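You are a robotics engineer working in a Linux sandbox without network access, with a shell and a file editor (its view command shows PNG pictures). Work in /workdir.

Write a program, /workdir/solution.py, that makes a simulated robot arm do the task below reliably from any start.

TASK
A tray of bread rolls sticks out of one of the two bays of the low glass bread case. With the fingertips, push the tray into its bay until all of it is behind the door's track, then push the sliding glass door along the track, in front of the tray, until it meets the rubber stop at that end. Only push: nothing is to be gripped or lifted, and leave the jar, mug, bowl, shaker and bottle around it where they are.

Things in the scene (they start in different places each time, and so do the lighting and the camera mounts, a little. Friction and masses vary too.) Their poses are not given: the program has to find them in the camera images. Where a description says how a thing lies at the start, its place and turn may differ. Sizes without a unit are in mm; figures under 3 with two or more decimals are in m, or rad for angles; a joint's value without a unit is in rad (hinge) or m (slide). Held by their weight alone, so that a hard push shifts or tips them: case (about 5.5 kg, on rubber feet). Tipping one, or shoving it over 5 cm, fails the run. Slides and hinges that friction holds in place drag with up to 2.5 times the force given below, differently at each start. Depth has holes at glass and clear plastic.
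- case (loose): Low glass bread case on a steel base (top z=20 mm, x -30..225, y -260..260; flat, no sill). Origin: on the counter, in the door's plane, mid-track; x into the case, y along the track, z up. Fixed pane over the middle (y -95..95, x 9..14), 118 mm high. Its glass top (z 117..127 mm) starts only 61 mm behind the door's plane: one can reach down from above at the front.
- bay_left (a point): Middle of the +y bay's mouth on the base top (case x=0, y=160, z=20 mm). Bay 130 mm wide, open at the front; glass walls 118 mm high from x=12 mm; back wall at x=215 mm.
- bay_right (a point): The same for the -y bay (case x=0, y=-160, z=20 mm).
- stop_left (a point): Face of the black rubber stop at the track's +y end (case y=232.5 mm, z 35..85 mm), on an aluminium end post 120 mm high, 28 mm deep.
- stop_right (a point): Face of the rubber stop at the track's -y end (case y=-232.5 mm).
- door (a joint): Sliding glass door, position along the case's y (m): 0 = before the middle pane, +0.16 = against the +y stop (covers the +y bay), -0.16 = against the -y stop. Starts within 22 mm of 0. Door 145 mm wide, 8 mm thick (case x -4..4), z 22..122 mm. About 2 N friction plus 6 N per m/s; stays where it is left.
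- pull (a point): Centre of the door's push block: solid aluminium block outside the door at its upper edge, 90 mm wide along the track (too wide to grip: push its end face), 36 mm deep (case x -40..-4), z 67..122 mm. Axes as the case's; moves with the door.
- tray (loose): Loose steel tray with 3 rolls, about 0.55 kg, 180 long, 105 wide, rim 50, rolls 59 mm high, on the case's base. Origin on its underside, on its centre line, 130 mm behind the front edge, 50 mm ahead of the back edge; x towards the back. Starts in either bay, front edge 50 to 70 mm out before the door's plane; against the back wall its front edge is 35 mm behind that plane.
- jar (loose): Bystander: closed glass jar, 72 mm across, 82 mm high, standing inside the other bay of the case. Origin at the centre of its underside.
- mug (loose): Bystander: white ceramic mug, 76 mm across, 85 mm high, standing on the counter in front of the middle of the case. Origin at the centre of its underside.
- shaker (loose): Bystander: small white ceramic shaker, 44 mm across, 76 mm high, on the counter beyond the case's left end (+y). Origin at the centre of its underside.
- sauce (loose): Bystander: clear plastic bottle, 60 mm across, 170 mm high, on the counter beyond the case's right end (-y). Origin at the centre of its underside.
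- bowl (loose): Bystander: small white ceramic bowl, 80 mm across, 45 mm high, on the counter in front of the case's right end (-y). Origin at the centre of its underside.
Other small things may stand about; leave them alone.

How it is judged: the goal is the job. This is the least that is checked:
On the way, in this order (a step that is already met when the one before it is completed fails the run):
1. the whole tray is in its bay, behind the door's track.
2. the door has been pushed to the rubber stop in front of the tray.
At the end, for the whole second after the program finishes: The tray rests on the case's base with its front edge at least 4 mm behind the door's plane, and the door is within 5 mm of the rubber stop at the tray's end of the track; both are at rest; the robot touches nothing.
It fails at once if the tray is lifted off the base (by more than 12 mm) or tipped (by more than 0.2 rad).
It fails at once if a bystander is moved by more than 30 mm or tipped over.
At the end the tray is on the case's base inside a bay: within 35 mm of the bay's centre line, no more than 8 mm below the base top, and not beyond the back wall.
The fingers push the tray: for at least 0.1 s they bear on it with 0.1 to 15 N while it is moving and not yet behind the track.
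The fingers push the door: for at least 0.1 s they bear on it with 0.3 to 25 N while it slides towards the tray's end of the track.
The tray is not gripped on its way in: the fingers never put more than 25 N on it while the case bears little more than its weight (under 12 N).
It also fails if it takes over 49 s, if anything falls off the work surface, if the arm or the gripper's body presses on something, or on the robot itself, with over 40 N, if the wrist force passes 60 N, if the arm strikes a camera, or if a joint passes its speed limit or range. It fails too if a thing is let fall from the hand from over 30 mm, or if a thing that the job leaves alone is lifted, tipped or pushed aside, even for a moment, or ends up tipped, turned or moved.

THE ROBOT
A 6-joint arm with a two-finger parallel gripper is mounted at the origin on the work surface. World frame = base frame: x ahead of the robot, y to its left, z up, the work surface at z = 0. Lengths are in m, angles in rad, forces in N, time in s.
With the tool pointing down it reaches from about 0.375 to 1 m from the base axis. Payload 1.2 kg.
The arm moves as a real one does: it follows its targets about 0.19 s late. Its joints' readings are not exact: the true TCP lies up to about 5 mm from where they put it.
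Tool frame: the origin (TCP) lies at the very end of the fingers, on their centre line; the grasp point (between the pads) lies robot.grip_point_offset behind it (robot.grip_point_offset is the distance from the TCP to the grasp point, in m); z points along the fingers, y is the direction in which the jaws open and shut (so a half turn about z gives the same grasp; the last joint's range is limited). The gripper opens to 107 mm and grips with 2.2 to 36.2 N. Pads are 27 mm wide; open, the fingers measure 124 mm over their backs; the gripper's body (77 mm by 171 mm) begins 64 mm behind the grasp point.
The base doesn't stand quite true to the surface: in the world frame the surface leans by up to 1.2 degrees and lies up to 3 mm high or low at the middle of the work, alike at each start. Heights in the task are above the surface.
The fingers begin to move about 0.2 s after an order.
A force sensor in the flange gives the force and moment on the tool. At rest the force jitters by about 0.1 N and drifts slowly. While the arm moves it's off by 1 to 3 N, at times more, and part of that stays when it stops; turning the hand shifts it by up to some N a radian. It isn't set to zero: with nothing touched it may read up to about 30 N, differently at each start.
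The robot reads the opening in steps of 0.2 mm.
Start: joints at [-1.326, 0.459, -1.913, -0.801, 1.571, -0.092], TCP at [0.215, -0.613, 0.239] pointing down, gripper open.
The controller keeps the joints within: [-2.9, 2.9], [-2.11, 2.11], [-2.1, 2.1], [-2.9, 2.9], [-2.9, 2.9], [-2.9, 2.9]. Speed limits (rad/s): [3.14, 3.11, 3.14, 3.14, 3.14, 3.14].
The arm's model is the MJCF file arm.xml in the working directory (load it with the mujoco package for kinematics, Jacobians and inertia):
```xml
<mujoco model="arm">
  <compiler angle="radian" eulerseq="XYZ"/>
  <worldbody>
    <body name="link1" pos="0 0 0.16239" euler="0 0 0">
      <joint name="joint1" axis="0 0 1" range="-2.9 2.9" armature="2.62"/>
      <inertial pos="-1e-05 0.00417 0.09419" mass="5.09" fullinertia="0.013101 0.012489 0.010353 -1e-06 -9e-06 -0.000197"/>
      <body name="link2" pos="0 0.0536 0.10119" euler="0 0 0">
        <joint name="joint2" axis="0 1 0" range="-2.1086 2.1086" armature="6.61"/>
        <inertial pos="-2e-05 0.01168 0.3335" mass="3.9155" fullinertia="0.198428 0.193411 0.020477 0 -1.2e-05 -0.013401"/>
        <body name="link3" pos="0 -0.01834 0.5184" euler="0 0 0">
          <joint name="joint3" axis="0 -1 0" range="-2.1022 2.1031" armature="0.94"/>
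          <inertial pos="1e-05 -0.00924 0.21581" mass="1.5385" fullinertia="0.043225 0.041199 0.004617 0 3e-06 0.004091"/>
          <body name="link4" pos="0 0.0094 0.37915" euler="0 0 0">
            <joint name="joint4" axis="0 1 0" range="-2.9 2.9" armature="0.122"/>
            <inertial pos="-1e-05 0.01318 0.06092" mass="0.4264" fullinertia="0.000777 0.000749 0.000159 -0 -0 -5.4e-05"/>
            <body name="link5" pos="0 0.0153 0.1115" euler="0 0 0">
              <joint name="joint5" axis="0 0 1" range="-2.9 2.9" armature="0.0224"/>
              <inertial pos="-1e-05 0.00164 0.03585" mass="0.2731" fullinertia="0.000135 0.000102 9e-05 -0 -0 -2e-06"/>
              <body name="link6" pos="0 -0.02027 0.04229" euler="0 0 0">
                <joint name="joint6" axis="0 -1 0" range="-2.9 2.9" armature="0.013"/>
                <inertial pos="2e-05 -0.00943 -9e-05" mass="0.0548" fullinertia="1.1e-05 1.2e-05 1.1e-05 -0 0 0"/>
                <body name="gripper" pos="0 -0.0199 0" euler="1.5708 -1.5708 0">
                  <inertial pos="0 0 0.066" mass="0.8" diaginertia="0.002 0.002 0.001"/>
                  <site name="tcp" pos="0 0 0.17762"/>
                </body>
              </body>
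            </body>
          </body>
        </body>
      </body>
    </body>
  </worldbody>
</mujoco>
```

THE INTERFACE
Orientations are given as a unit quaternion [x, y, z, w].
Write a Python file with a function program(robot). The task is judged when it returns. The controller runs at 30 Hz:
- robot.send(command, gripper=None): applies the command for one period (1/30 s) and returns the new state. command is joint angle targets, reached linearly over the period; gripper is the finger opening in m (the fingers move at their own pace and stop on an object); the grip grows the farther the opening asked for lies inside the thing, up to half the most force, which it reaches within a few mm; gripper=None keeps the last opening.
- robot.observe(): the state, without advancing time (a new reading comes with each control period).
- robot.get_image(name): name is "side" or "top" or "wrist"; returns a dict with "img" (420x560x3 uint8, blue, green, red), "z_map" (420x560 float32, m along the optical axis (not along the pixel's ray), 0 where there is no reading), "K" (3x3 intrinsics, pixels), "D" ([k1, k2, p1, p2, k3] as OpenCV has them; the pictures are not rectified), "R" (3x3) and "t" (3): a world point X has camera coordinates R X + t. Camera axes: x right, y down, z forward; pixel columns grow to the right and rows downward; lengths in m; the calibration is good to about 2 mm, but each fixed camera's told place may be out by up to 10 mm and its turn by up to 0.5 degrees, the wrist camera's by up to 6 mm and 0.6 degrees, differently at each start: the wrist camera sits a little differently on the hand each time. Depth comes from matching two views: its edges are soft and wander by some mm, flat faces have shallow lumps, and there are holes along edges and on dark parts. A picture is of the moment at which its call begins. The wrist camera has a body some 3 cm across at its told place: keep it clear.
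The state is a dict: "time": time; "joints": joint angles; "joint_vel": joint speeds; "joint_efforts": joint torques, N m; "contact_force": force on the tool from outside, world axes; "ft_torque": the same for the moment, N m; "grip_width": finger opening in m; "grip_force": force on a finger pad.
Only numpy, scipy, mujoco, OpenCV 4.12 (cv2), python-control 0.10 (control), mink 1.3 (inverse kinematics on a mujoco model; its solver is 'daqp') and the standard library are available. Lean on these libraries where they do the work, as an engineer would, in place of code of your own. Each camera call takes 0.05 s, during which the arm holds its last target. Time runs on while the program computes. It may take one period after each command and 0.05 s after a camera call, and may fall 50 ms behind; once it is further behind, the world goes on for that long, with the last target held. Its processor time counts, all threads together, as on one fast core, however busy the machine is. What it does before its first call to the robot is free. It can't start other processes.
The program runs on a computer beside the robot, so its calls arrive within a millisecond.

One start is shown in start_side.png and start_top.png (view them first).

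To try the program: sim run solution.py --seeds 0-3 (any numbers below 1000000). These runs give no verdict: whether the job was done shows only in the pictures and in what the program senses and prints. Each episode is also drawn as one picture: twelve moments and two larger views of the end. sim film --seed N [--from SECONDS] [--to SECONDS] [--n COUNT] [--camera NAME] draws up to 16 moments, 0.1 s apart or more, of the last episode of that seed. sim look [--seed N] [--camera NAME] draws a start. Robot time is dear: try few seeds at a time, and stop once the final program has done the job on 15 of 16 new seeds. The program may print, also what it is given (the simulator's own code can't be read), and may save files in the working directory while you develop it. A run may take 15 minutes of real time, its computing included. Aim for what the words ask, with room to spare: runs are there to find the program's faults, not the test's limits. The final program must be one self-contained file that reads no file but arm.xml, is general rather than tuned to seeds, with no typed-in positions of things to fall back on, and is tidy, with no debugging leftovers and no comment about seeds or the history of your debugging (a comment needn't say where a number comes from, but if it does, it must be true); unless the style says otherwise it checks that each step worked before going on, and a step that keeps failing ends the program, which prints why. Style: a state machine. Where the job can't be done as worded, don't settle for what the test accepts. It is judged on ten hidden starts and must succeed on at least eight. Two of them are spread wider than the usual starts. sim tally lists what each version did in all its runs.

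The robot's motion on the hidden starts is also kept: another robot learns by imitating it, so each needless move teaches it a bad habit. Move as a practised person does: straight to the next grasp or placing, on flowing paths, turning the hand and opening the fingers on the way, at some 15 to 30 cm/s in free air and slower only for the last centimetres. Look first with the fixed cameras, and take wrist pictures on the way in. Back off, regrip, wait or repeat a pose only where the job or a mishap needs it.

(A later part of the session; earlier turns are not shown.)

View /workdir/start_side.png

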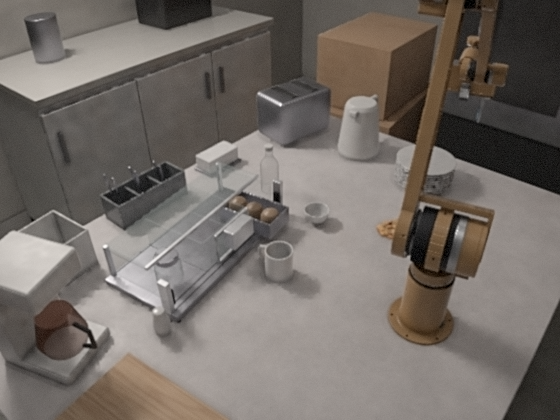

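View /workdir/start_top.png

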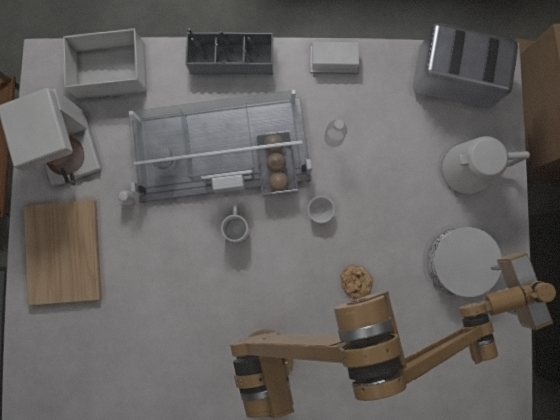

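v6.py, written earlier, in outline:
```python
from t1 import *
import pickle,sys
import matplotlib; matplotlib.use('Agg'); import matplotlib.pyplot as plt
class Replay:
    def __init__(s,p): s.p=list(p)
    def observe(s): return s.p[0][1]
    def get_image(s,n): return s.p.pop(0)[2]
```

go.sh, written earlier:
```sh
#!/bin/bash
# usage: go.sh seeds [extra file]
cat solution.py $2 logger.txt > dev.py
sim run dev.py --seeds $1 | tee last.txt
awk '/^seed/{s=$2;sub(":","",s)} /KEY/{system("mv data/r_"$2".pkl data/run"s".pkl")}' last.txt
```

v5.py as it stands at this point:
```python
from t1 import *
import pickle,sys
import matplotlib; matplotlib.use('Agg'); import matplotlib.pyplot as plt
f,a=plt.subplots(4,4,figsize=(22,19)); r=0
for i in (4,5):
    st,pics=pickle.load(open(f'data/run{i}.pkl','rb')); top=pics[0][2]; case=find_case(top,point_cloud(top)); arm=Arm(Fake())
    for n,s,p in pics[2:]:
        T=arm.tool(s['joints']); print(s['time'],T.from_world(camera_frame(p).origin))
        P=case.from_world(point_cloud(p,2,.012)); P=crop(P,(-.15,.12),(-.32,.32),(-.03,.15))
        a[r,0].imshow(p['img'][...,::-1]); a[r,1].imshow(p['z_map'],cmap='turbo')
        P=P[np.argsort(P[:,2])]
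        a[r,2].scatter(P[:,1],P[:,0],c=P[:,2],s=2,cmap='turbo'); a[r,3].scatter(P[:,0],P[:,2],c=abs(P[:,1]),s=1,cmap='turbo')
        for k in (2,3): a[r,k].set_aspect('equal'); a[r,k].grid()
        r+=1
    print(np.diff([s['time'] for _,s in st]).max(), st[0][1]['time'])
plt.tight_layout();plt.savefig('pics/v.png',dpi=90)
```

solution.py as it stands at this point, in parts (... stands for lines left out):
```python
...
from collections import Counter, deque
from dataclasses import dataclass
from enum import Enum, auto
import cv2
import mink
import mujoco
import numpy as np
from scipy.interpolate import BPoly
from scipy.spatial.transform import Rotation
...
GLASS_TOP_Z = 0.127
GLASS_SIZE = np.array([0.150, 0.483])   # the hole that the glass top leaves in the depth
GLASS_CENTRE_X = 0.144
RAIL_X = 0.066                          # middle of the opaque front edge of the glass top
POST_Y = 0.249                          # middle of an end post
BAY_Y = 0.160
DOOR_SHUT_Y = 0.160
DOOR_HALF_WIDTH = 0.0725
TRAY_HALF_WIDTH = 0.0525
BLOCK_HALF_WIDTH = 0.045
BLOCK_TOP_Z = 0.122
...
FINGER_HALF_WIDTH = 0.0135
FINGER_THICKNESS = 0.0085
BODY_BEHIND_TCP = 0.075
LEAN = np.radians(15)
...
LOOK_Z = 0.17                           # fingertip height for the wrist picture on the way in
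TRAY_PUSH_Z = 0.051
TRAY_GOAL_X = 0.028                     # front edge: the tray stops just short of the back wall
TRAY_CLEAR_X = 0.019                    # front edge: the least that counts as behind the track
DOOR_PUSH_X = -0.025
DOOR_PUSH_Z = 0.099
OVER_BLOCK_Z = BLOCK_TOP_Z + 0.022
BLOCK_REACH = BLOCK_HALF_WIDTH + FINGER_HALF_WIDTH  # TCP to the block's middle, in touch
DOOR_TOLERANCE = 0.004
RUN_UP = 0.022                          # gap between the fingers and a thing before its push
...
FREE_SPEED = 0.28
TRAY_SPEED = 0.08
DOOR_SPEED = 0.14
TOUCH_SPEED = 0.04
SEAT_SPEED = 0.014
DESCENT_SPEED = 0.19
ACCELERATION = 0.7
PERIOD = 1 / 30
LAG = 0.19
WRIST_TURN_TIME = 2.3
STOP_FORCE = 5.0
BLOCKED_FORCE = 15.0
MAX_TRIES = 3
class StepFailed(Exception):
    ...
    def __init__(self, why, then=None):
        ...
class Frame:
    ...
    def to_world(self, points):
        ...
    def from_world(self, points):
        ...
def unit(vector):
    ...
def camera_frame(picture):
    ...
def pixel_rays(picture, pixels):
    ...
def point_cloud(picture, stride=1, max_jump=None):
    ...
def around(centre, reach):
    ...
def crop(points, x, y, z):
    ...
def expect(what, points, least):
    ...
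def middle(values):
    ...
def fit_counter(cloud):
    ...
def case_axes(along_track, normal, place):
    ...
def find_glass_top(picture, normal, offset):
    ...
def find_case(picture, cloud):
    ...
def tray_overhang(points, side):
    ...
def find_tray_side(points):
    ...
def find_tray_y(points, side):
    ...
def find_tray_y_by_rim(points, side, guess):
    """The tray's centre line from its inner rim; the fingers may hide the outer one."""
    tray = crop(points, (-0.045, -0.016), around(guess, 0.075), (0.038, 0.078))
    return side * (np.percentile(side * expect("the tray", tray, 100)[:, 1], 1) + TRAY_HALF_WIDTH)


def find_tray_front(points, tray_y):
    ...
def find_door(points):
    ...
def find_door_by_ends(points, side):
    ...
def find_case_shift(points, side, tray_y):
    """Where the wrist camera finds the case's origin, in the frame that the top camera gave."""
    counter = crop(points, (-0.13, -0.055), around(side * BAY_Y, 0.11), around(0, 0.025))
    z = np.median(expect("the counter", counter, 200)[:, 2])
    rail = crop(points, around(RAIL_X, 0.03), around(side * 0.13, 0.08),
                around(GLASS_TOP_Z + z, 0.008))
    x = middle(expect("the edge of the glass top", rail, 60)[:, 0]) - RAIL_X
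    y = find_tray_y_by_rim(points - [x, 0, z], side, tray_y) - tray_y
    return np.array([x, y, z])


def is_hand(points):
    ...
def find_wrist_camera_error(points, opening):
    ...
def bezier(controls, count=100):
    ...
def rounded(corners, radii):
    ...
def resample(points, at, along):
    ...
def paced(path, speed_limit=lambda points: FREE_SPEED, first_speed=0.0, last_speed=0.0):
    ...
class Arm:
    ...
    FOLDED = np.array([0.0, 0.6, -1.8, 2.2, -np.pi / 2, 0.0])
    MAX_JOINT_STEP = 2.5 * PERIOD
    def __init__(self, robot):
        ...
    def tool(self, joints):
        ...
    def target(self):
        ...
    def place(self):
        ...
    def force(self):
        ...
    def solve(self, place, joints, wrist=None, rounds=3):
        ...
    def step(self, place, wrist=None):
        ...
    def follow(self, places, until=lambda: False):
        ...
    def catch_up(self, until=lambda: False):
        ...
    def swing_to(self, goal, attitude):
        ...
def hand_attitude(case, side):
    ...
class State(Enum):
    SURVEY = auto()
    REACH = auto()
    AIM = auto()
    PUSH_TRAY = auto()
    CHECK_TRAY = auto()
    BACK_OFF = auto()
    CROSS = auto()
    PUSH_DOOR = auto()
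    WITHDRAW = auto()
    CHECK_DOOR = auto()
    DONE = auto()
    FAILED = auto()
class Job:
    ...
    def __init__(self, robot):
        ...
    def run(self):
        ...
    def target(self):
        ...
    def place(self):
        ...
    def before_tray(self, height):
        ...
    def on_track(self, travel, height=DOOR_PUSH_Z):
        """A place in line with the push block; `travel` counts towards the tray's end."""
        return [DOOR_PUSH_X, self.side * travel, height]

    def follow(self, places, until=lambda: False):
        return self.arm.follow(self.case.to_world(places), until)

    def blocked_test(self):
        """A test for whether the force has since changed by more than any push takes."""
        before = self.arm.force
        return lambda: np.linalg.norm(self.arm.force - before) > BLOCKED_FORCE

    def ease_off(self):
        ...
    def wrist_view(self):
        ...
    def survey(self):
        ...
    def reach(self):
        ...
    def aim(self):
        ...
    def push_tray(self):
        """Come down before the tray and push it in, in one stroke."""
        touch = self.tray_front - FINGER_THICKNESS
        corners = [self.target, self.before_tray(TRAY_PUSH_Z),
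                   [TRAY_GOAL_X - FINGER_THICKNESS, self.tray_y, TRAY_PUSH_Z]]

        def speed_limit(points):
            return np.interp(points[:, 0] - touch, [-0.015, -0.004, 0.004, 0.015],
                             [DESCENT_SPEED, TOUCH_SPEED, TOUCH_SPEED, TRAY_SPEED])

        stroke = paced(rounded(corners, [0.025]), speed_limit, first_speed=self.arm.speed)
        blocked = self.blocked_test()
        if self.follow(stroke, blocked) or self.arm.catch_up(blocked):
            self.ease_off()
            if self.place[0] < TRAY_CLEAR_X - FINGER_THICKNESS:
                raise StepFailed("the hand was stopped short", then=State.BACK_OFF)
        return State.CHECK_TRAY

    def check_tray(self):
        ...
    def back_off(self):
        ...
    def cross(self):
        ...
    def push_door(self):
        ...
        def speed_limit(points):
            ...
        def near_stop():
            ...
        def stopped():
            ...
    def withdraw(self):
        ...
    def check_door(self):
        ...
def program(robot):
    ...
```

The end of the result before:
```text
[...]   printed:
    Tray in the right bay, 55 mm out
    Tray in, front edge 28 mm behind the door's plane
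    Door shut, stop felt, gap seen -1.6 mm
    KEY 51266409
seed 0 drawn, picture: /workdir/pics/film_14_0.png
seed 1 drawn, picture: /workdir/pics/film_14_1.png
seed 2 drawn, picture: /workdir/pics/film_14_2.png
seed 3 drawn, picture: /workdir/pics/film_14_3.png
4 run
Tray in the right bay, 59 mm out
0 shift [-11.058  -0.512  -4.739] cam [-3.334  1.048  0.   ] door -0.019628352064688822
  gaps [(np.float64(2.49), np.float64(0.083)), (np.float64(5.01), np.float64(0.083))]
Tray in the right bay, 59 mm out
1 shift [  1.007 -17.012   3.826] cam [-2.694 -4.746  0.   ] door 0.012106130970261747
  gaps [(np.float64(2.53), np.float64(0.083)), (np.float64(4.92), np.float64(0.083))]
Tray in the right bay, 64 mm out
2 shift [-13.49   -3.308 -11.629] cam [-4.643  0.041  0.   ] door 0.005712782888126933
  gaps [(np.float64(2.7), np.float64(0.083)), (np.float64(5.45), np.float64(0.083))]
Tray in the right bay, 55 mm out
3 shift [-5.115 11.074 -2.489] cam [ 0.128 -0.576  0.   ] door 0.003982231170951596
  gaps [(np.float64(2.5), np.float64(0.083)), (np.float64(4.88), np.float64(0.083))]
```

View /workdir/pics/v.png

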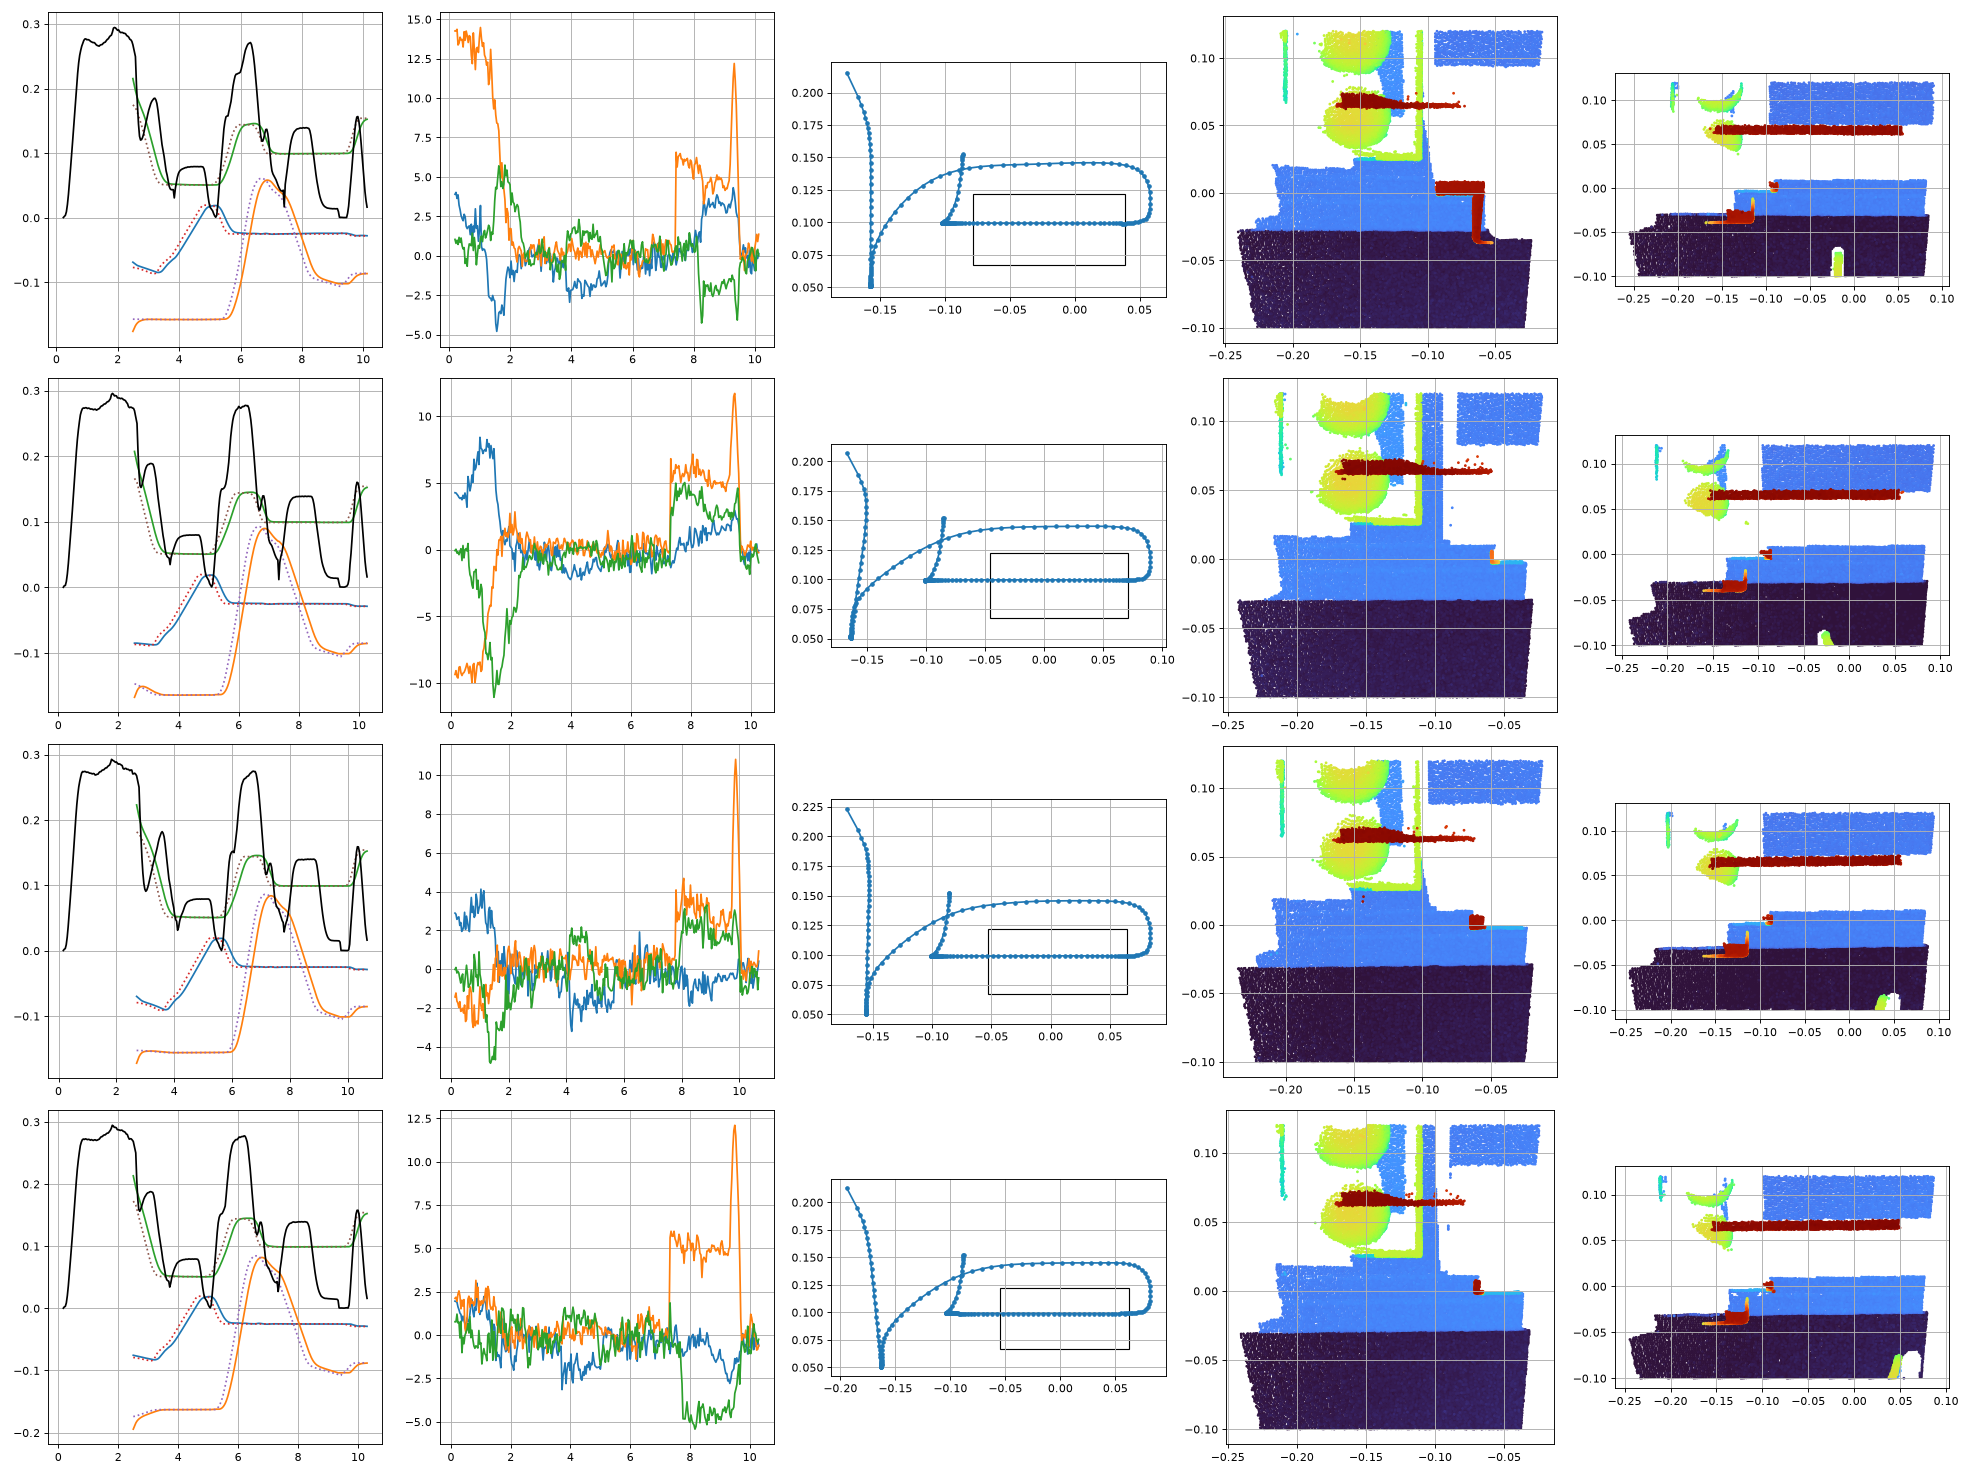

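```bash
cd /workdir; python - <<'E'
s=open('solution.py').read()
if "crowns" not in s:
    s=s.replace('''    tray = crop(points, (-0.045, -0.016), around(guess, 0.075), (0.038, 0.078))
''','''    crowns = crop(points, (-0.05, 0.055), around(guess, 0.05), (0.073, 0.09))
    rolls_y = np.median(expect("the rolls", crowns, 30)[:, 1])
    tray = crop(points, (-0.045, -0.016), around(rolls_y, 0.07), (0.038, 0.078))
''')
    s=s.replace("around(RAIL_X, 0.03), around(side * 0.13, 0.08)","around(RAIL_X, 0.04), around(side * 0.17, 0.05)").replace("around(side * BAY_Y, 0.11), around(0, 0.025))","around(side * BAY_Y, 0.11), around(0, 0.03))")
open('solution.py','w').write(s)
E
python - <<'E'
from v6 import *
for i in range(6):
    st,pics=pickle.load(open(f'data/run{i}.pkl','rb')); J=Job(Replay(pics)); J.survey(); P=J.wrist_view(); s0=find_case_shift(P,J.side,J.tray_y)
    err=[find_case_shift(P-s0+d,J.side,J.tray_y)-d for d in map(np.array,itertools.product((-.028,.028),(-.028,.028),(-.02,.02)))]
    print(i,s0*1000,'worst under large offsets',abs(np.array(err)).max(0)*1000)
E
cat > fault.txt <<'E'

_pt,_pd=Job.push_tray,Job.push_door; _n=Counter()
def _a(s):
    global TRAY_GOAL_X
    _n['t']+=1; TRAY_GOAL_X=0.0 if _n['t']==1 else 0.028
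    return _pt(s)
def _b(s):
    _n['d']+=1
    if _n['d']==1: s.blocked_test=lambda:(lambda: s.side*s.place[1]>0.03)
    r=_pd(s); s.__dict__.pop('blocked_test',None); return r
Job.push_tray,Job.push_door=_a,_b
E
./go.sh 6 fault.txt; cat solution.py
```

```text
0 [-10.883  -0.514  -4.722] worst under large offsets [0.146 0.007 0.452]
1 [  1.009 -17.012   3.826] worst under large offsets [28.679  0.311  0.302]
2 [-13.956  -3.311 -11.62 ] worst under large offsets [0.199 0.013 0.273]
3 [-5.594 11.073 -2.474] worst under large offsets [0.42  0.006 0.419]
4 [6.886 1.42  0.321] worst under large offsets [0.353 0.082 0.24 ]
5 [-4.308  1.102 -6.573] worst under large offsets [0.22  0.011 0.257]
seed 6: ran (16.8 s)
  peaks (forces smoothed over 0.04 s; joint_speed as a share of its limit): {'wrist_N': 12.07, 'joint_speed': 0.63}
  printed:
    Tray in the left bay, 47 mm out
    CHECK_TRAY: the tray is not in, front edge -2 mm behind the door's plane; trying again
    Tray in, front edge 26 mm behind the door's plane
    CHECK_DOOR: the door is not shut, stop not felt, gap seen 55.0 mm; trying again
    Door shut, stop felt, gap seen 0.0 mm
    KEY 09919674
seed 6 drawn, picture: /workdir/pics/film_15_6.png
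1 run
"""Push the tray of rolls into its bay, then slide the glass door shut in front of it.

Both pushes are made with the shut fingertips and with one attitude of the hand: its long
side points into the bay, and it leans back a little to stay clear of the glass top.
Lengths are in m. Unless said otherwise, places are in the case's frame: origin on the
counter at mid-track, x into the case, y along the track, z up.
"""
from collections import Counter, deque
from dataclasses import dataclass
from enum import Enum, auto

import cv2
import mink
import mujoco
import numpy as np
from scipy.interpolate import BPoly
from scipy.spatial.transform import Rotation

# The case, its door and the tray.
GLASS_TOP_Z = 0.127
GLASS_SIZE = np.array([0.150, 0.483])   # the hole that the glass top leaves in the depth
GLASS_CENTRE_X = 0.144
RAIL_X = 0.066                          # middle of the opaque front edge of the glass top
POST_Y = 0.249                          # middle of an end post
BAY_Y = 0.160
DOOR_SHUT_Y = 0.160
DOOR_HALF_WIDTH = 0.0725
TRAY_HALF_WIDTH = 0.0525
BLOCK_HALF_WIDTH = 0.045
BLOCK_TOP_Z = 0.122

# The hand.
FINGER_HALF_WIDTH = 0.0135
FINGER_THICKNESS = 0.0085
BODY_BEHIND_TCP = 0.075
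LEAN = np.radians(15)

# The pushes.
LOOK_Z = 0.17                           # fingertip height for the wrist picture on the way in
TRAY_PUSH_Z = 0.051
TRAY_GOAL_X = 0.028                     # front edge: the tray stops just short of the back wall
TRAY_CLEAR_X = 0.019                    # front edge: the least that counts as behind the track
DOOR_PUSH_X = -0.025
DOOR_PUSH_Z = 0.099
OVER_BLOCK_Z = BLOCK_TOP_Z + 0.022
BLOCK_REACH = BLOCK_HALF_WIDTH + FINGER_HALF_WIDTH  # TCP to the block's middle, in touch
DOOR_TOLERANCE = 0.004
RUN_UP = 0.022                          # gap between the fingers and a thing before its push

# Speeds (m/s), acceleration (m/s^2), times (s) and forces (N).
FREE_SPEED = 0.28
TRAY_SPEED = 0.08
DOOR_SPEED = 0.14
TOUCH_SPEED = 0.04
SEAT_SPEED = 0.014
DESCENT_SPEED = 0.19
ACCELERATION = 0.7
PERIOD = 1 / 30
LAG = 0.19
WRIST_TURN_TIME = 2.3
STOP_FORCE = 5.0
BLOCKED_FORCE = 15.0
MAX_TRIES = 3


class StepFailed(Exception):
    """A step did not work. `then` is the state to go on from; None repeats the step."""

    def __init__(self, why, then=None):
        super().__init__(why)
        self.then = then


@dataclass
class Frame:
    """A frame given by its axes (columns) and its origin in the world."""
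    axes: np.ndarray
    origin: np.ndarray

    def to_world(self, points):
        return np.asarray(points) @ self.axes.T + self.origin

    def from_world(self, points):
        return (np.asarray(points) - self.origin) @ self.axes


def unit(vector):
    return vector / np.linalg.norm(vector)


# ---------------------------------------------------------------- perception

def camera_frame(picture):
    axes = np.asarray(picture["R"]).T
    return Frame(axes, -axes @ picture["t"])


def pixel_rays(picture, pixels):
    """Rays of unit depth through the (column, row) pixels, in the camera's frame."""
    flat = cv2.undistortPoints(pixels.reshape(-1, 1, 2).astype(float),
                               np.asarray(picture["K"]), np.asarray(picture["D"]))[:, 0]
    return np.c_[flat, np.ones(len(flat))]


def point_cloud(picture, stride=1, max_jump=None):
    """World points of a depth picture, without those at depth steps above `max_jump`."""
    depth = picture["z_map"]
    valid = depth > 0
    if max_jump is not None:
        kernel = np.ones((3, 3), np.uint8)
        nearest = cv2.erode(np.where(valid, depth, depth.max()), kernel)
        valid &= cv2.dilate(depth, kernel) - nearest < max_jump
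    rows, cols = (stride * index for index in np.nonzero(valid[::stride, ::stride]))
    points = pixel_rays(picture, np.c_[cols, rows]) * depth[rows, cols, None]
    return camera_frame(picture).to_world(points)


def around(centre, reach):
    return centre - reach, centre + reach


def crop(points, x, y, z):
    """The points inside a box given by three (low, high) ranges."""
    for axis, (low, high) in enumerate((x, y, z)):
        points = points[(points[:, axis] > low) & (points[:, axis] < high)]
    return points


def expect(what, points, least):
    if len(points) < least:
        raise StepFailed(f"cannot see {what}")
    return points


def middle(values):
    """Halfway between the two ends of a spread of values, ignoring strays."""
    return np.percentile(values, [2, 98]).mean()


def fit_counter(cloud):
    """The counter's plane as (normal, offset): normal . point = offset."""
    points = expect("the counter", cloud[np.abs(cloud[:, 2]) < 0.04][::10], 500)
    design = np.c_[points[:, :2], np.ones(len(points))]
    inliers = np.ones(len(points), bool)
    for tolerance in (0.02, 0.012, 0.008, 0.008):
        fit = np.linalg.lstsq(design[inliers], points[inliers, 2], rcond=None)[0]
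        inliers = np.abs(design @ fit - points[:, 2]) < tolerance
    normal = unit(np.array([-fit[0], -fit[1], 1.0]))
    return normal, fit[2] * normal[2]


def case_axes(along_track, normal, place):
    """The case's axes, with x pointing away from the robot."""
    inward = unit(np.cross(along_track, normal))
    inward *= np.sign(inward @ place)
    return np.c_[inward, np.cross(normal, inward), normal]


def find_glass_top(picture, normal, offset):
    """A first guess of the case's frame, from the rectangle without depth that its top makes."""
    hole = cv2.medianBlur((picture["z_map"] <= 0).astype(np.uint8), 5)
    wider_than_bottle = cv2.getStructuringElement(cv2.MORPH_ELLIPSE, (33, 33))
    hole = cv2.morphologyEx(hole, cv2.MORPH_OPEN, wider_than_bottle)
    camera = camera_frame(picture)
    for outline in cv2.findContours(hole, cv2.RETR_EXTERNAL, cv2.CHAIN_APPROX_NONE)[0]:
        rays = pixel_rays(picture, outline) @ camera.axes.T
        depths = (offset + GLASS_TOP_Z - normal @ camera.origin) / (rays @ normal)
        edge = camera.origin + rays * depths[:, None]
        centre, size, degrees = cv2.minAreaRect(edge[:, :2].astype(np.float32))
        if np.all(np.abs(np.sort(size) - GLASS_SIZE) < 0.035):
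            angle = np.radians(degrees + (90 if size[1] > size[0] else 0))
            centre = np.r_[centre, edge[:, 2].mean()]
            axes = case_axes([np.cos(angle), np.sin(angle), 0], normal, centre)
            return Frame(axes, centre - axes @ [GLASS_CENTRE_X, 0, GLASS_TOP_Z])
    raise StepFailed("cannot see the case's glass top")


def find_case(picture, cloud):
    """The case's frame from the top camera: its track runs between the two end posts."""
    normal, offset = fit_counter(cloud)
    guess = find_glass_top(picture, normal, offset)
    points = guess.from_world(cloud)
    feet = []
    for side in (1, -1):
        top = crop(points, around(0, 0.035), around(side * POST_Y, 0.03), (0.10, 0.14))
        feet.append(guess.to_world(expect("an end post", top, 8).mean(axis=0) * [1, 1, 0]))
    origin = np.mean(feet, axis=0)
    return Frame(case_axes(feet[0] - feet[1], normal, origin), origin)


def tray_overhang(points, side):
    """The points of whatever sticks out before a bay (+1 left, -1 right) at a tray's height."""
    return crop(points, (-0.045, -0.016), around(side * BAY_Y, 0.072), (0.038, 0.09))


def find_tray_side(points):
    side = max((1, -1), key=lambda s: len(tray_overhang(points, s)))
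    expect("a tray sticking out", tray_overhang(points, side), 100)
    return side


def find_tray_y(points, side):
    return middle(expect("the tray", tray_overhang(points, side), 100)[:, 1])


def find_tray_y_by_rim(points, side, guess):
    """The tray's centre line from its inner rim; the fingers may hide the outer one."""
    crowns = crop(points, (-0.05, 0.055), around(guess, 0.05), (0.073, 0.09))
    rolls_y = np.median(expect("the rolls", crowns, 30)[:, 1])
    tray = crop(points, (-0.045, -0.016), around(rolls_y, 0.07), (0.038, 0.078))
    return side * (np.percentile(side * expect("the tray", tray, 100)[:, 1], 1) + TRAY_HALF_WIDTH)


def find_tray_front(points, tray_y):
    """The x of the tray's front edge: the median over several strips across its width."""
    tray = crop(points, (-0.095, 0.055), around(tray_y, 0.045), (0.038, 0.078))
    strip = np.floor((tray[:, 1] - tray_y) / 0.015)
    fronts = [np.percentile(tray[strip == k, 0], 3) for k in np.unique(strip)
              if np.count_nonzero(strip == k) >= 15]
    return np.median(expect("the tray's front edge", fronts, 2))


def find_door(points):
    """The door's place along the track, from the top of its push block."""
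    top = crop(points, (-0.034, -0.012), around(0, 0.222), around(BLOCK_TOP_Z, 0.012))
    return middle(expect("the door's push block", top, 60)[:, 1])


def find_door_by_ends(points, side):
    """The door's place from its trailing end and its block's; the fingers may hide either."""
    track, upper_part = around(0, 0.225), (0.085, 0.13)
    frame = crop(points, around(0, 0.007), track, upper_part)
    block = crop(points, (-0.042, -0.012), track, upper_part)
    centres = np.r_[side * frame[:, 1] + DOOR_HALF_WIDTH, side * block[:, 1] + BLOCK_HALF_WIDTH]
    return side * np.percentile(expect("the door", centres, 30), 10)


def find_case_shift(points, side, tray_y):
    """Where the wrist camera finds the case's origin, in the frame that the top camera gave."""
    counter = crop(points, (-0.13, -0.055), around(side * BAY_Y, 0.11), around(0, 0.03))
    z = np.median(expect("the counter", counter, 200)[:, 2])
    rail = crop(points, around(RAIL_X, 0.04), around(side * 0.17, 0.05),
                around(GLASS_TOP_Z + z, 0.008))
    x = middle(expect("the edge of the glass top", rail, 60)[:, 0]) - RAIL_X
    y = find_tray_y_by_rim(points - [x, 0, z], side, tray_y) - tray_y
    return np.array([x, y, z])


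def is_hand(points):
    """Which points, given in the tool's frame, lie on the shut fingers or the gripper's body."""
    across, along_jaws, ahead = np.abs(points[:, 0]), np.abs(points[:, 1]), points[:, 2]
    fingers = ((across < FINGER_HALF_WIDTH + 0.006) & (along_jaws < FINGER_THICKNESS + 0.006)
               & (ahead < 0.012))
    return fingers | ((across < 0.04) & (ahead < 0.004 - BODY_BEHIND_TCP))


def find_wrist_camera_error(points, opening):
    """How far off the wrist camera sees the open fingers, all in the tool's frame."""
    fingers = [expect("the fingers", crop(points, around(0, 0.025),
                                          around(side * opening / 2, 0.02), (-0.04, -0.01)), 100)
               for side in (1, -1)]
    near_edge = np.mean([np.percentile(finger[:, 0], 92) for finger in fingers])
    between_pads = np.mean([np.median(finger[finger[:, 0] < near_edge - 0.004, 1])
                            for finger in fingers])
    return np.array([near_edge - FINGER_HALF_WIDTH, between_pads, 0.0])


# -------------------------------------------------------------------- motion

def bezier(controls, count=100):
    return BPoly(np.asarray(controls)[:, None, :], [0, 1])(np.linspace(0, 1, count))


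def rounded(corners, radii):
    """The line through `corners`, each inner one cut from its radius before to its radius after."""
    corners = np.array(corners)
    pieces = [corners[:1]]
    for before, corner, after, radius in zip(corners, corners[1:], corners[2:], radii):
        ends = [corner + (other - corner) * min(0.5, radius / np.linalg.norm(other - corner))
                for other in (before, after)]
        pieces.append(bezier([ends[0], corner, ends[1]]))
    return np.vstack(pieces + [corners[-1:]])


def resample(points, at, along):
    return np.column_stack([np.interp(at, along, column) for column in points.T])


def paced(path, speed_limit=lambda points: FREE_SPEED, first_speed=0.0, last_speed=0.0):
    """One point of the path per period, within the speed limit and easing through bends."""
    along = np.r_[0, np.cumsum(np.linalg.norm(np.diff(path, axis=0), axis=1))]
    even, step = np.linspace(0, along[-1], int(along[-1] / 0.001) + 4, retstep=True)
    points = resample(path, even, along)
    bend = np.linalg.norm(np.gradient(np.gradient(points, step, axis=0), step, axis=0), axis=1)
    squared = np.minimum(np.square(speed_limit(points)), ACCELERATION / (bend + 1e-6))
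    squared[[0, -1]] = first_speed ** 2, last_speed ** 2
    gain = 2 * ACCELERATION * even
    squared = np.minimum.accumulate(squared - gain) + gain
    squared = np.minimum.accumulate((squared + gain)[::-1])[::-1] - gain
    speeds = np.sqrt(squared.clip(0))
    times = np.r_[0, np.cumsum(2 * step / (speeds[:-1] + speeds[1:]))]
    ticks = np.linspace(0, times[-1], int(np.ceil(times[-1] / PERIOD)) + 1)[1:]
    return resample(points, ticks, times)


class Arm:
    """Kinematics and streaming of targets. Places here are in the world frame."""

    # Tool down with the wrist folded back under the forearm, which reaches close to the base.
    FOLDED = np.array([0.0, 0.6, -1.8, 2.2, -np.pi / 2, 0.0])
    MAX_JOINT_STEP = 2.5 * PERIOD

    def __init__(self, robot):
        model = mujoco.MjModel.from_xml_path("arm.xml")
        self.configuration = mink.Configuration(model)
        self.limits = [mink.ConfigurationLimit(model, min_distance_from_limits=0.035)]
        self.pose_task = mink.FrameTask("tcp", "site", position_cost=1.0, orientation_cost=0.02)
        self.place_task = mink.FrameTask("tcp", "site", position_cost=1.0, orientation_cost=0.0)
        self.wrist_task = mink.PostureTask(model, cost=[0, 0, 0, 1, 1, 1])
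        self.robot = robot
        self.state = robot.observe()
        self.joints = np.array(self.state["joints"])
        self.attitude = self.tool(self.joints).axes
        self.speed = 0.0

    def tool(self, joints):
        self.configuration.update(np.asarray(joints))
        pose = self.configuration.get_transform_frame_to_world("tcp", "site")
        return Frame(pose.rotation().as_matrix(), pose.translation().copy())

    @property
    def target(self):
        return self.tool(self.joints).origin

    @property
    def place(self):
        return self.tool(self.state["joints"]).origin

    @property
    def force(self):
        return np.asarray(self.state["contact_force"])

    def solve(self, place, joints, wrist=None, rounds=3):
        """Joints near `joints` for the TCP at `place`, in the hand's attitude or with `wrist`."""
        tasks = [self.pose_task]
        if wrist is not None:
            self.wrist_task.set_target(wrist)
            tasks = [self.place_task, self.wrist_task]
        tasks[0].set_target(mink.SE3.from_rotation_and_translation(
            mink.SO3.from_matrix(self.attitude), place))
        self.configuration.update(joints)
        for _ in range(rounds):
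            step = mink.solve_ik(self.configuration, tasks, 1.0, "daqp", damping=1e-6,
                                 limits=self.limits)
            self.configuration.integrate_inplace(step, 1.0)
        return self.configuration.q

    def step(self, place, wrist=None):
        self.speed = np.linalg.norm(place - self.target) / PERIOD
        change = self.solve(place, self.joints, wrist) - self.joints
        self.joints = self.joints + change / max(1, np.abs(change).max() / self.MAX_JOINT_STEP)
        self.state = self.robot.send(self.joints, gripper=0.0)

    def follow(self, places, until=lambda: False):
        """Send one place per period. Returns whether `until` cut the move short."""
        for place in places:
            self.step(place)
            if until():
                return True
        return False

    def catch_up(self, until=lambda: False):
        """Let the arm arrive at its last target."""
        return self.follow([self.target] * round(LAG / PERIOD), until)

    def swing_to(self, goal, attitude):
        """Arch over the counter, folding the wrist on the way, and come down through `goal`."""
        self.attitude = attitude
        start, first = self.target, self.joints
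        last = self.solve(goal, self.FOLDED, rounds=20)
        # The bow away from the base keeps the elbow from closing up while the wrist folds.
        bow = np.linalg.norm(goal - start) * unit((start + goal) * [1, 1, 0])
        arch = bezier([start, 0.6 * start + 0.4 * goal + 0.24 * bow + [0, 0, 0.15],
                       goal + 0.08 * bow + [0, 0, 0.16], goal], 1500)
        speed = min(FREE_SPEED, 1.3 * np.linalg.norm(goal - start) / WRIST_TURN_TIME)
        places = paced(arch, lambda points: speed, last_speed=min(speed, DESCENT_SPEED))
        turn_ticks = min(len(places), WRIST_TURN_TIME / PERIOD)
        for tick, place in enumerate(places, 1):
            share = min(1.0, tick / turn_ticks)
            self.step(place, first + (last - first) * share ** 2 * (3 - 2 * share))


def hand_attitude(case, side):
    """Fingers down and leaning into the bay, the wrist camera towards the middle of the case."""
    fingers = np.array([np.sin(LEAN), 0, -np.cos(LEAN)])
    camera = np.array([0, -side, 0])
    return case.axes @ np.c_[camera, np.cross(fingers, camera), fingers]


# ------------------------------------------------------------- state machine

class State(Enum):
    SURVEY = auto()
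    REACH = auto()
    AIM = auto()
    PUSH_TRAY = auto()
    CHECK_TRAY = auto()
    BACK_OFF = auto()
    CROSS = auto()
    PUSH_DOOR = auto()
    WITHDRAW = auto()
    CHECK_DOOR = auto()
    DONE = auto()
    FAILED = auto()


class Job:
    """Each state has a method of its name, which does the step and returns the next state."""

    def __init__(self, robot):
        self.robot = robot
        self.arm = Arm(robot)
        self.case = None            # the case's Frame
        self.camera_error = None    # of the wrist camera, in the tool's frame
        self.side = None            # the tray's bay: +1 left, -1 right
        self.tray_y = None
        self.tray_front = None
        self.door = None
        self.felt_stop = False

    def run(self):
        state, failures = State.SURVEY, Counter()
        while state not in (State.DONE, State.FAILED):
            try:
                state = getattr(self, state.name.lower())()
            except StepFailed as failure:
                failures[state] += 1
                if failures[state] < MAX_TRIES:
                    print(f"{state.name}: {failure}; trying again")
                    state = failure.then or state
                else:
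                    print(f"Giving up in {state.name}: {failure}")
                    state = State.FAILED

    @property
    def target(self):
        return self.case.from_world(self.arm.target)

    @property
    def place(self):
        return self.case.from_world(self.arm.place)

    def before_tray(self, height):
        return [self.tray_front - FINGER_THICKNESS - RUN_UP, self.tray_y, height]

    def on_track(self, travel, height=DOOR_PUSH_Z):
        """A place in line with the push block; `travel` counts towards the tray's end."""
        return [DOOR_PUSH_X, self.side * travel, height]

    def follow(self, places, until=lambda: False):
        return self.arm.follow(self.case.to_world(places), until)

    def blocked_test(self):
        """A test for whether the force has since changed by more than any push takes."""
        before = self.arm.force
        return lambda: np.linalg.norm(self.arm.force - before) > BLOCKED_FORCE

    def ease_off(self):
        """Call the target back to where the lagging arm is, so that it presses no harder."""
        self.follow([self.place] * 2)

    def wrist_view(self):
        """What the wrist camera sees besides the hand."""
        tool = self.arm.tool(self.robot.observe()["joints"])
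        cloud = point_cloud(self.robot.get_image("wrist"), stride=2, max_jump=0.012)
        points = tool.from_world(cloud) - self.camera_error
        return self.case.from_world(tool.to_world(points[~is_hand(points)]))

    def survey(self):
        """Find everything with the top camera, and line the wrist camera up with the fingers."""
        top, wrist = self.robot.get_image("top"), self.robot.get_image("wrist")
        cloud = point_cloud(top)
        self.case = find_case(top, cloud)
        points = self.case.from_world(cloud)
        self.side = find_tray_side(points)
        self.tray_y = find_tray_y(points, self.side)
        self.tray_front = find_tray_front(points, self.tray_y)
        self.door = find_door(points)
        hand = self.arm.tool(self.arm.joints).from_world(point_cloud(wrist, 2, max_jump=0.008))
        self.camera_error = find_wrist_camera_error(hand, self.arm.state["grip_width"])
        return State.REACH

    def reach(self):
        """Swing over to the tray, shutting the fingers on the way."""
        goal = self.case.to_world(self.before_tray(LOOK_Z))
        self.arm.swing_to(goal, hand_attitude(self.case, self.side))
        return State.AIM

    def aim(self):
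        """Correct the case's place with a wrist picture taken on the way down."""
        points = self.wrist_view()
        shift = find_case_shift(points, self.side, self.tray_y)
        self.tray_front = find_tray_front(points - shift, self.tray_y)
        self.case = Frame(self.case.axes, self.case.to_world(shift))
        print(f"Tray in the {'left' if self.side > 0 else 'right'} bay, "
              f"{-1000 * self.tray_front:.0f} mm out")
        return State.PUSH_TRAY

    def push_tray(self):
        """Come down before the tray and push it in, in one stroke."""
        touch = self.tray_front - FINGER_THICKNESS
        corners = [self.target, self.before_tray(TRAY_PUSH_Z),
                   [TRAY_GOAL_X - FINGER_THICKNESS, self.tray_y, TRAY_PUSH_Z]]

        def speed_limit(points):
            return np.interp(points[:, 0] - touch, [-0.015, -0.004, 0.004, 0.015],
                             [DESCENT_SPEED, TOUCH_SPEED, TOUCH_SPEED, TRAY_SPEED])

        stroke = paced(rounded(corners, [0.025]), speed_limit, first_speed=self.arm.speed)
        blocked = self.blocked_test()
        if self.follow(stroke, blocked) or self.arm.catch_up(blocked):
            self.ease_off()
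            if self.place[0] < TRAY_CLEAR_X - FINGER_THICKNESS:
                raise StepFailed("the hand was stopped short", then=State.BACK_OFF)
        return State.CHECK_TRAY

    def check_tray(self):
        self.tray_front = find_tray_front(self.wrist_view(), self.tray_y)
        found = f"front edge {1000 * self.tray_front:.0f} mm behind the door's plane"
        if self.tray_front < TRAY_CLEAR_X:
            raise StepFailed(f"the tray is not in, {found}", then=State.BACK_OFF)
        print(f"Tray in, {found}")
        return State.CROSS

    def back_off(self):
        """After a push that fell short: rise before the bay and look at the tray again."""
        clear_x = min(self.target[0] - 0.005, DOOR_PUSH_X)
        away = [self.target, [clear_x, self.tray_y, self.target[2] + 0.01],
                [clear_x, self.tray_y, LOOK_Z]]
        self.follow(paced(bezier(away)))
        self.arm.catch_up()
        self.tray_front = find_tray_front(self.wrist_view(), self.tray_y)
        return State.PUSH_TRAY

    def cross(self):
        """Hop over the push block and come down behind its far end face."""
        touch = self.side * self.door - BLOCK_REACH
        corners = [self.target, self.on_track(touch - RUN_UP, OVER_BLOCK_Z),
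                   self.on_track(touch - RUN_UP), self.on_track(touch - 0.005)]
        radii = [0.025, 0.016]
        if self.target[2] < DOOR_PUSH_Z:    # still down in the bay
            past_block = self.side * self.door + BLOCK_REACH + 0.03
            corners[1:1] = [[DOOR_PUSH_X, self.tray_y, TRAY_PUSH_Z + 0.035],
                            self.on_track(past_block, OVER_BLOCK_Z)]
            radii[:0] = [0.04, 0.04]
        hop = paced(rounded(corners, radii), last_speed=TOUCH_SPEED)
        if self.follow(hop, self.blocked_test()):
            self.ease_off()
            self.felt_stop = False
            raise StepFailed("the hand met something on its way to the door", then=State.WITHDRAW)
        return State.PUSH_DOOR

    def push_door(self):
        """Slide the door along, creeping over the last millimetres until the stop is felt."""
        touch, shut = self.side * self.door - BLOCK_REACH, DOOR_SHUT_Y - BLOCK_REACH
        backwards = -self.side * self.case.axes[:, 1]
        sliding_forces = deque([self.arm.force @ backwards], maxlen=8)
        blocked = self.blocked_test()

        def speed_limit(points):
            travel = self.side * points[:, 1]
            return np.minimum(np.interp(travel - touch, [0.004, 0.02], [TOUCH_SPEED, DOOR_SPEED]),
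                              np.interp(shut - travel, [0.006, 0.025], [SEAT_SPEED, DOOR_SPEED]))

        def near_stop():
            return self.side * self.place[1] > shut - 0.01

        def stopped():
            resistance = self.arm.force @ backwards
            if not near_stop():
                sliding_forces.append(resistance)
                return blocked()
            return blocked() or resistance > np.median(sliding_forces) + STOP_FORCE

        line = np.array([self.target, self.on_track(shut + 0.015)])
        halted = self.follow(paced(line, speed_limit, first_speed=self.arm.speed), stopped)
        self.felt_stop = halted and near_stop()
        self.ease_off()
        return State.WITHDRAW

    def withdraw(self):
        """Leave the block's end face and rise clear of the case."""
        back = self.target + [-0.004, -self.side * 0.016, 0.004]
        self.follow(paced(bezier([self.target, back, [*back[:2], OVER_BLOCK_Z + 0.01]])))
        self.arm.catch_up()
        return State.CHECK_DOOR

    def check_door(self):
        self.door = find_door_by_ends(self.wrist_view(), self.side)
        gap = DOOR_SHUT_Y - self.side * self.door
        found = f"stop {'felt' if self.felt_stop else 'not felt'}, gap seen {1000 * gap:.1f} mm"
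        if gap > DOOR_TOLERANCE or not self.felt_stop:
            raise StepFailed(f"the door is not shut, {found}", then=State.CROSS)
        print(f"Door shut, {found}")
        return State.DONE


def program(robot):
    cv2.setNumThreads(1)
    Job(robot).run()
```

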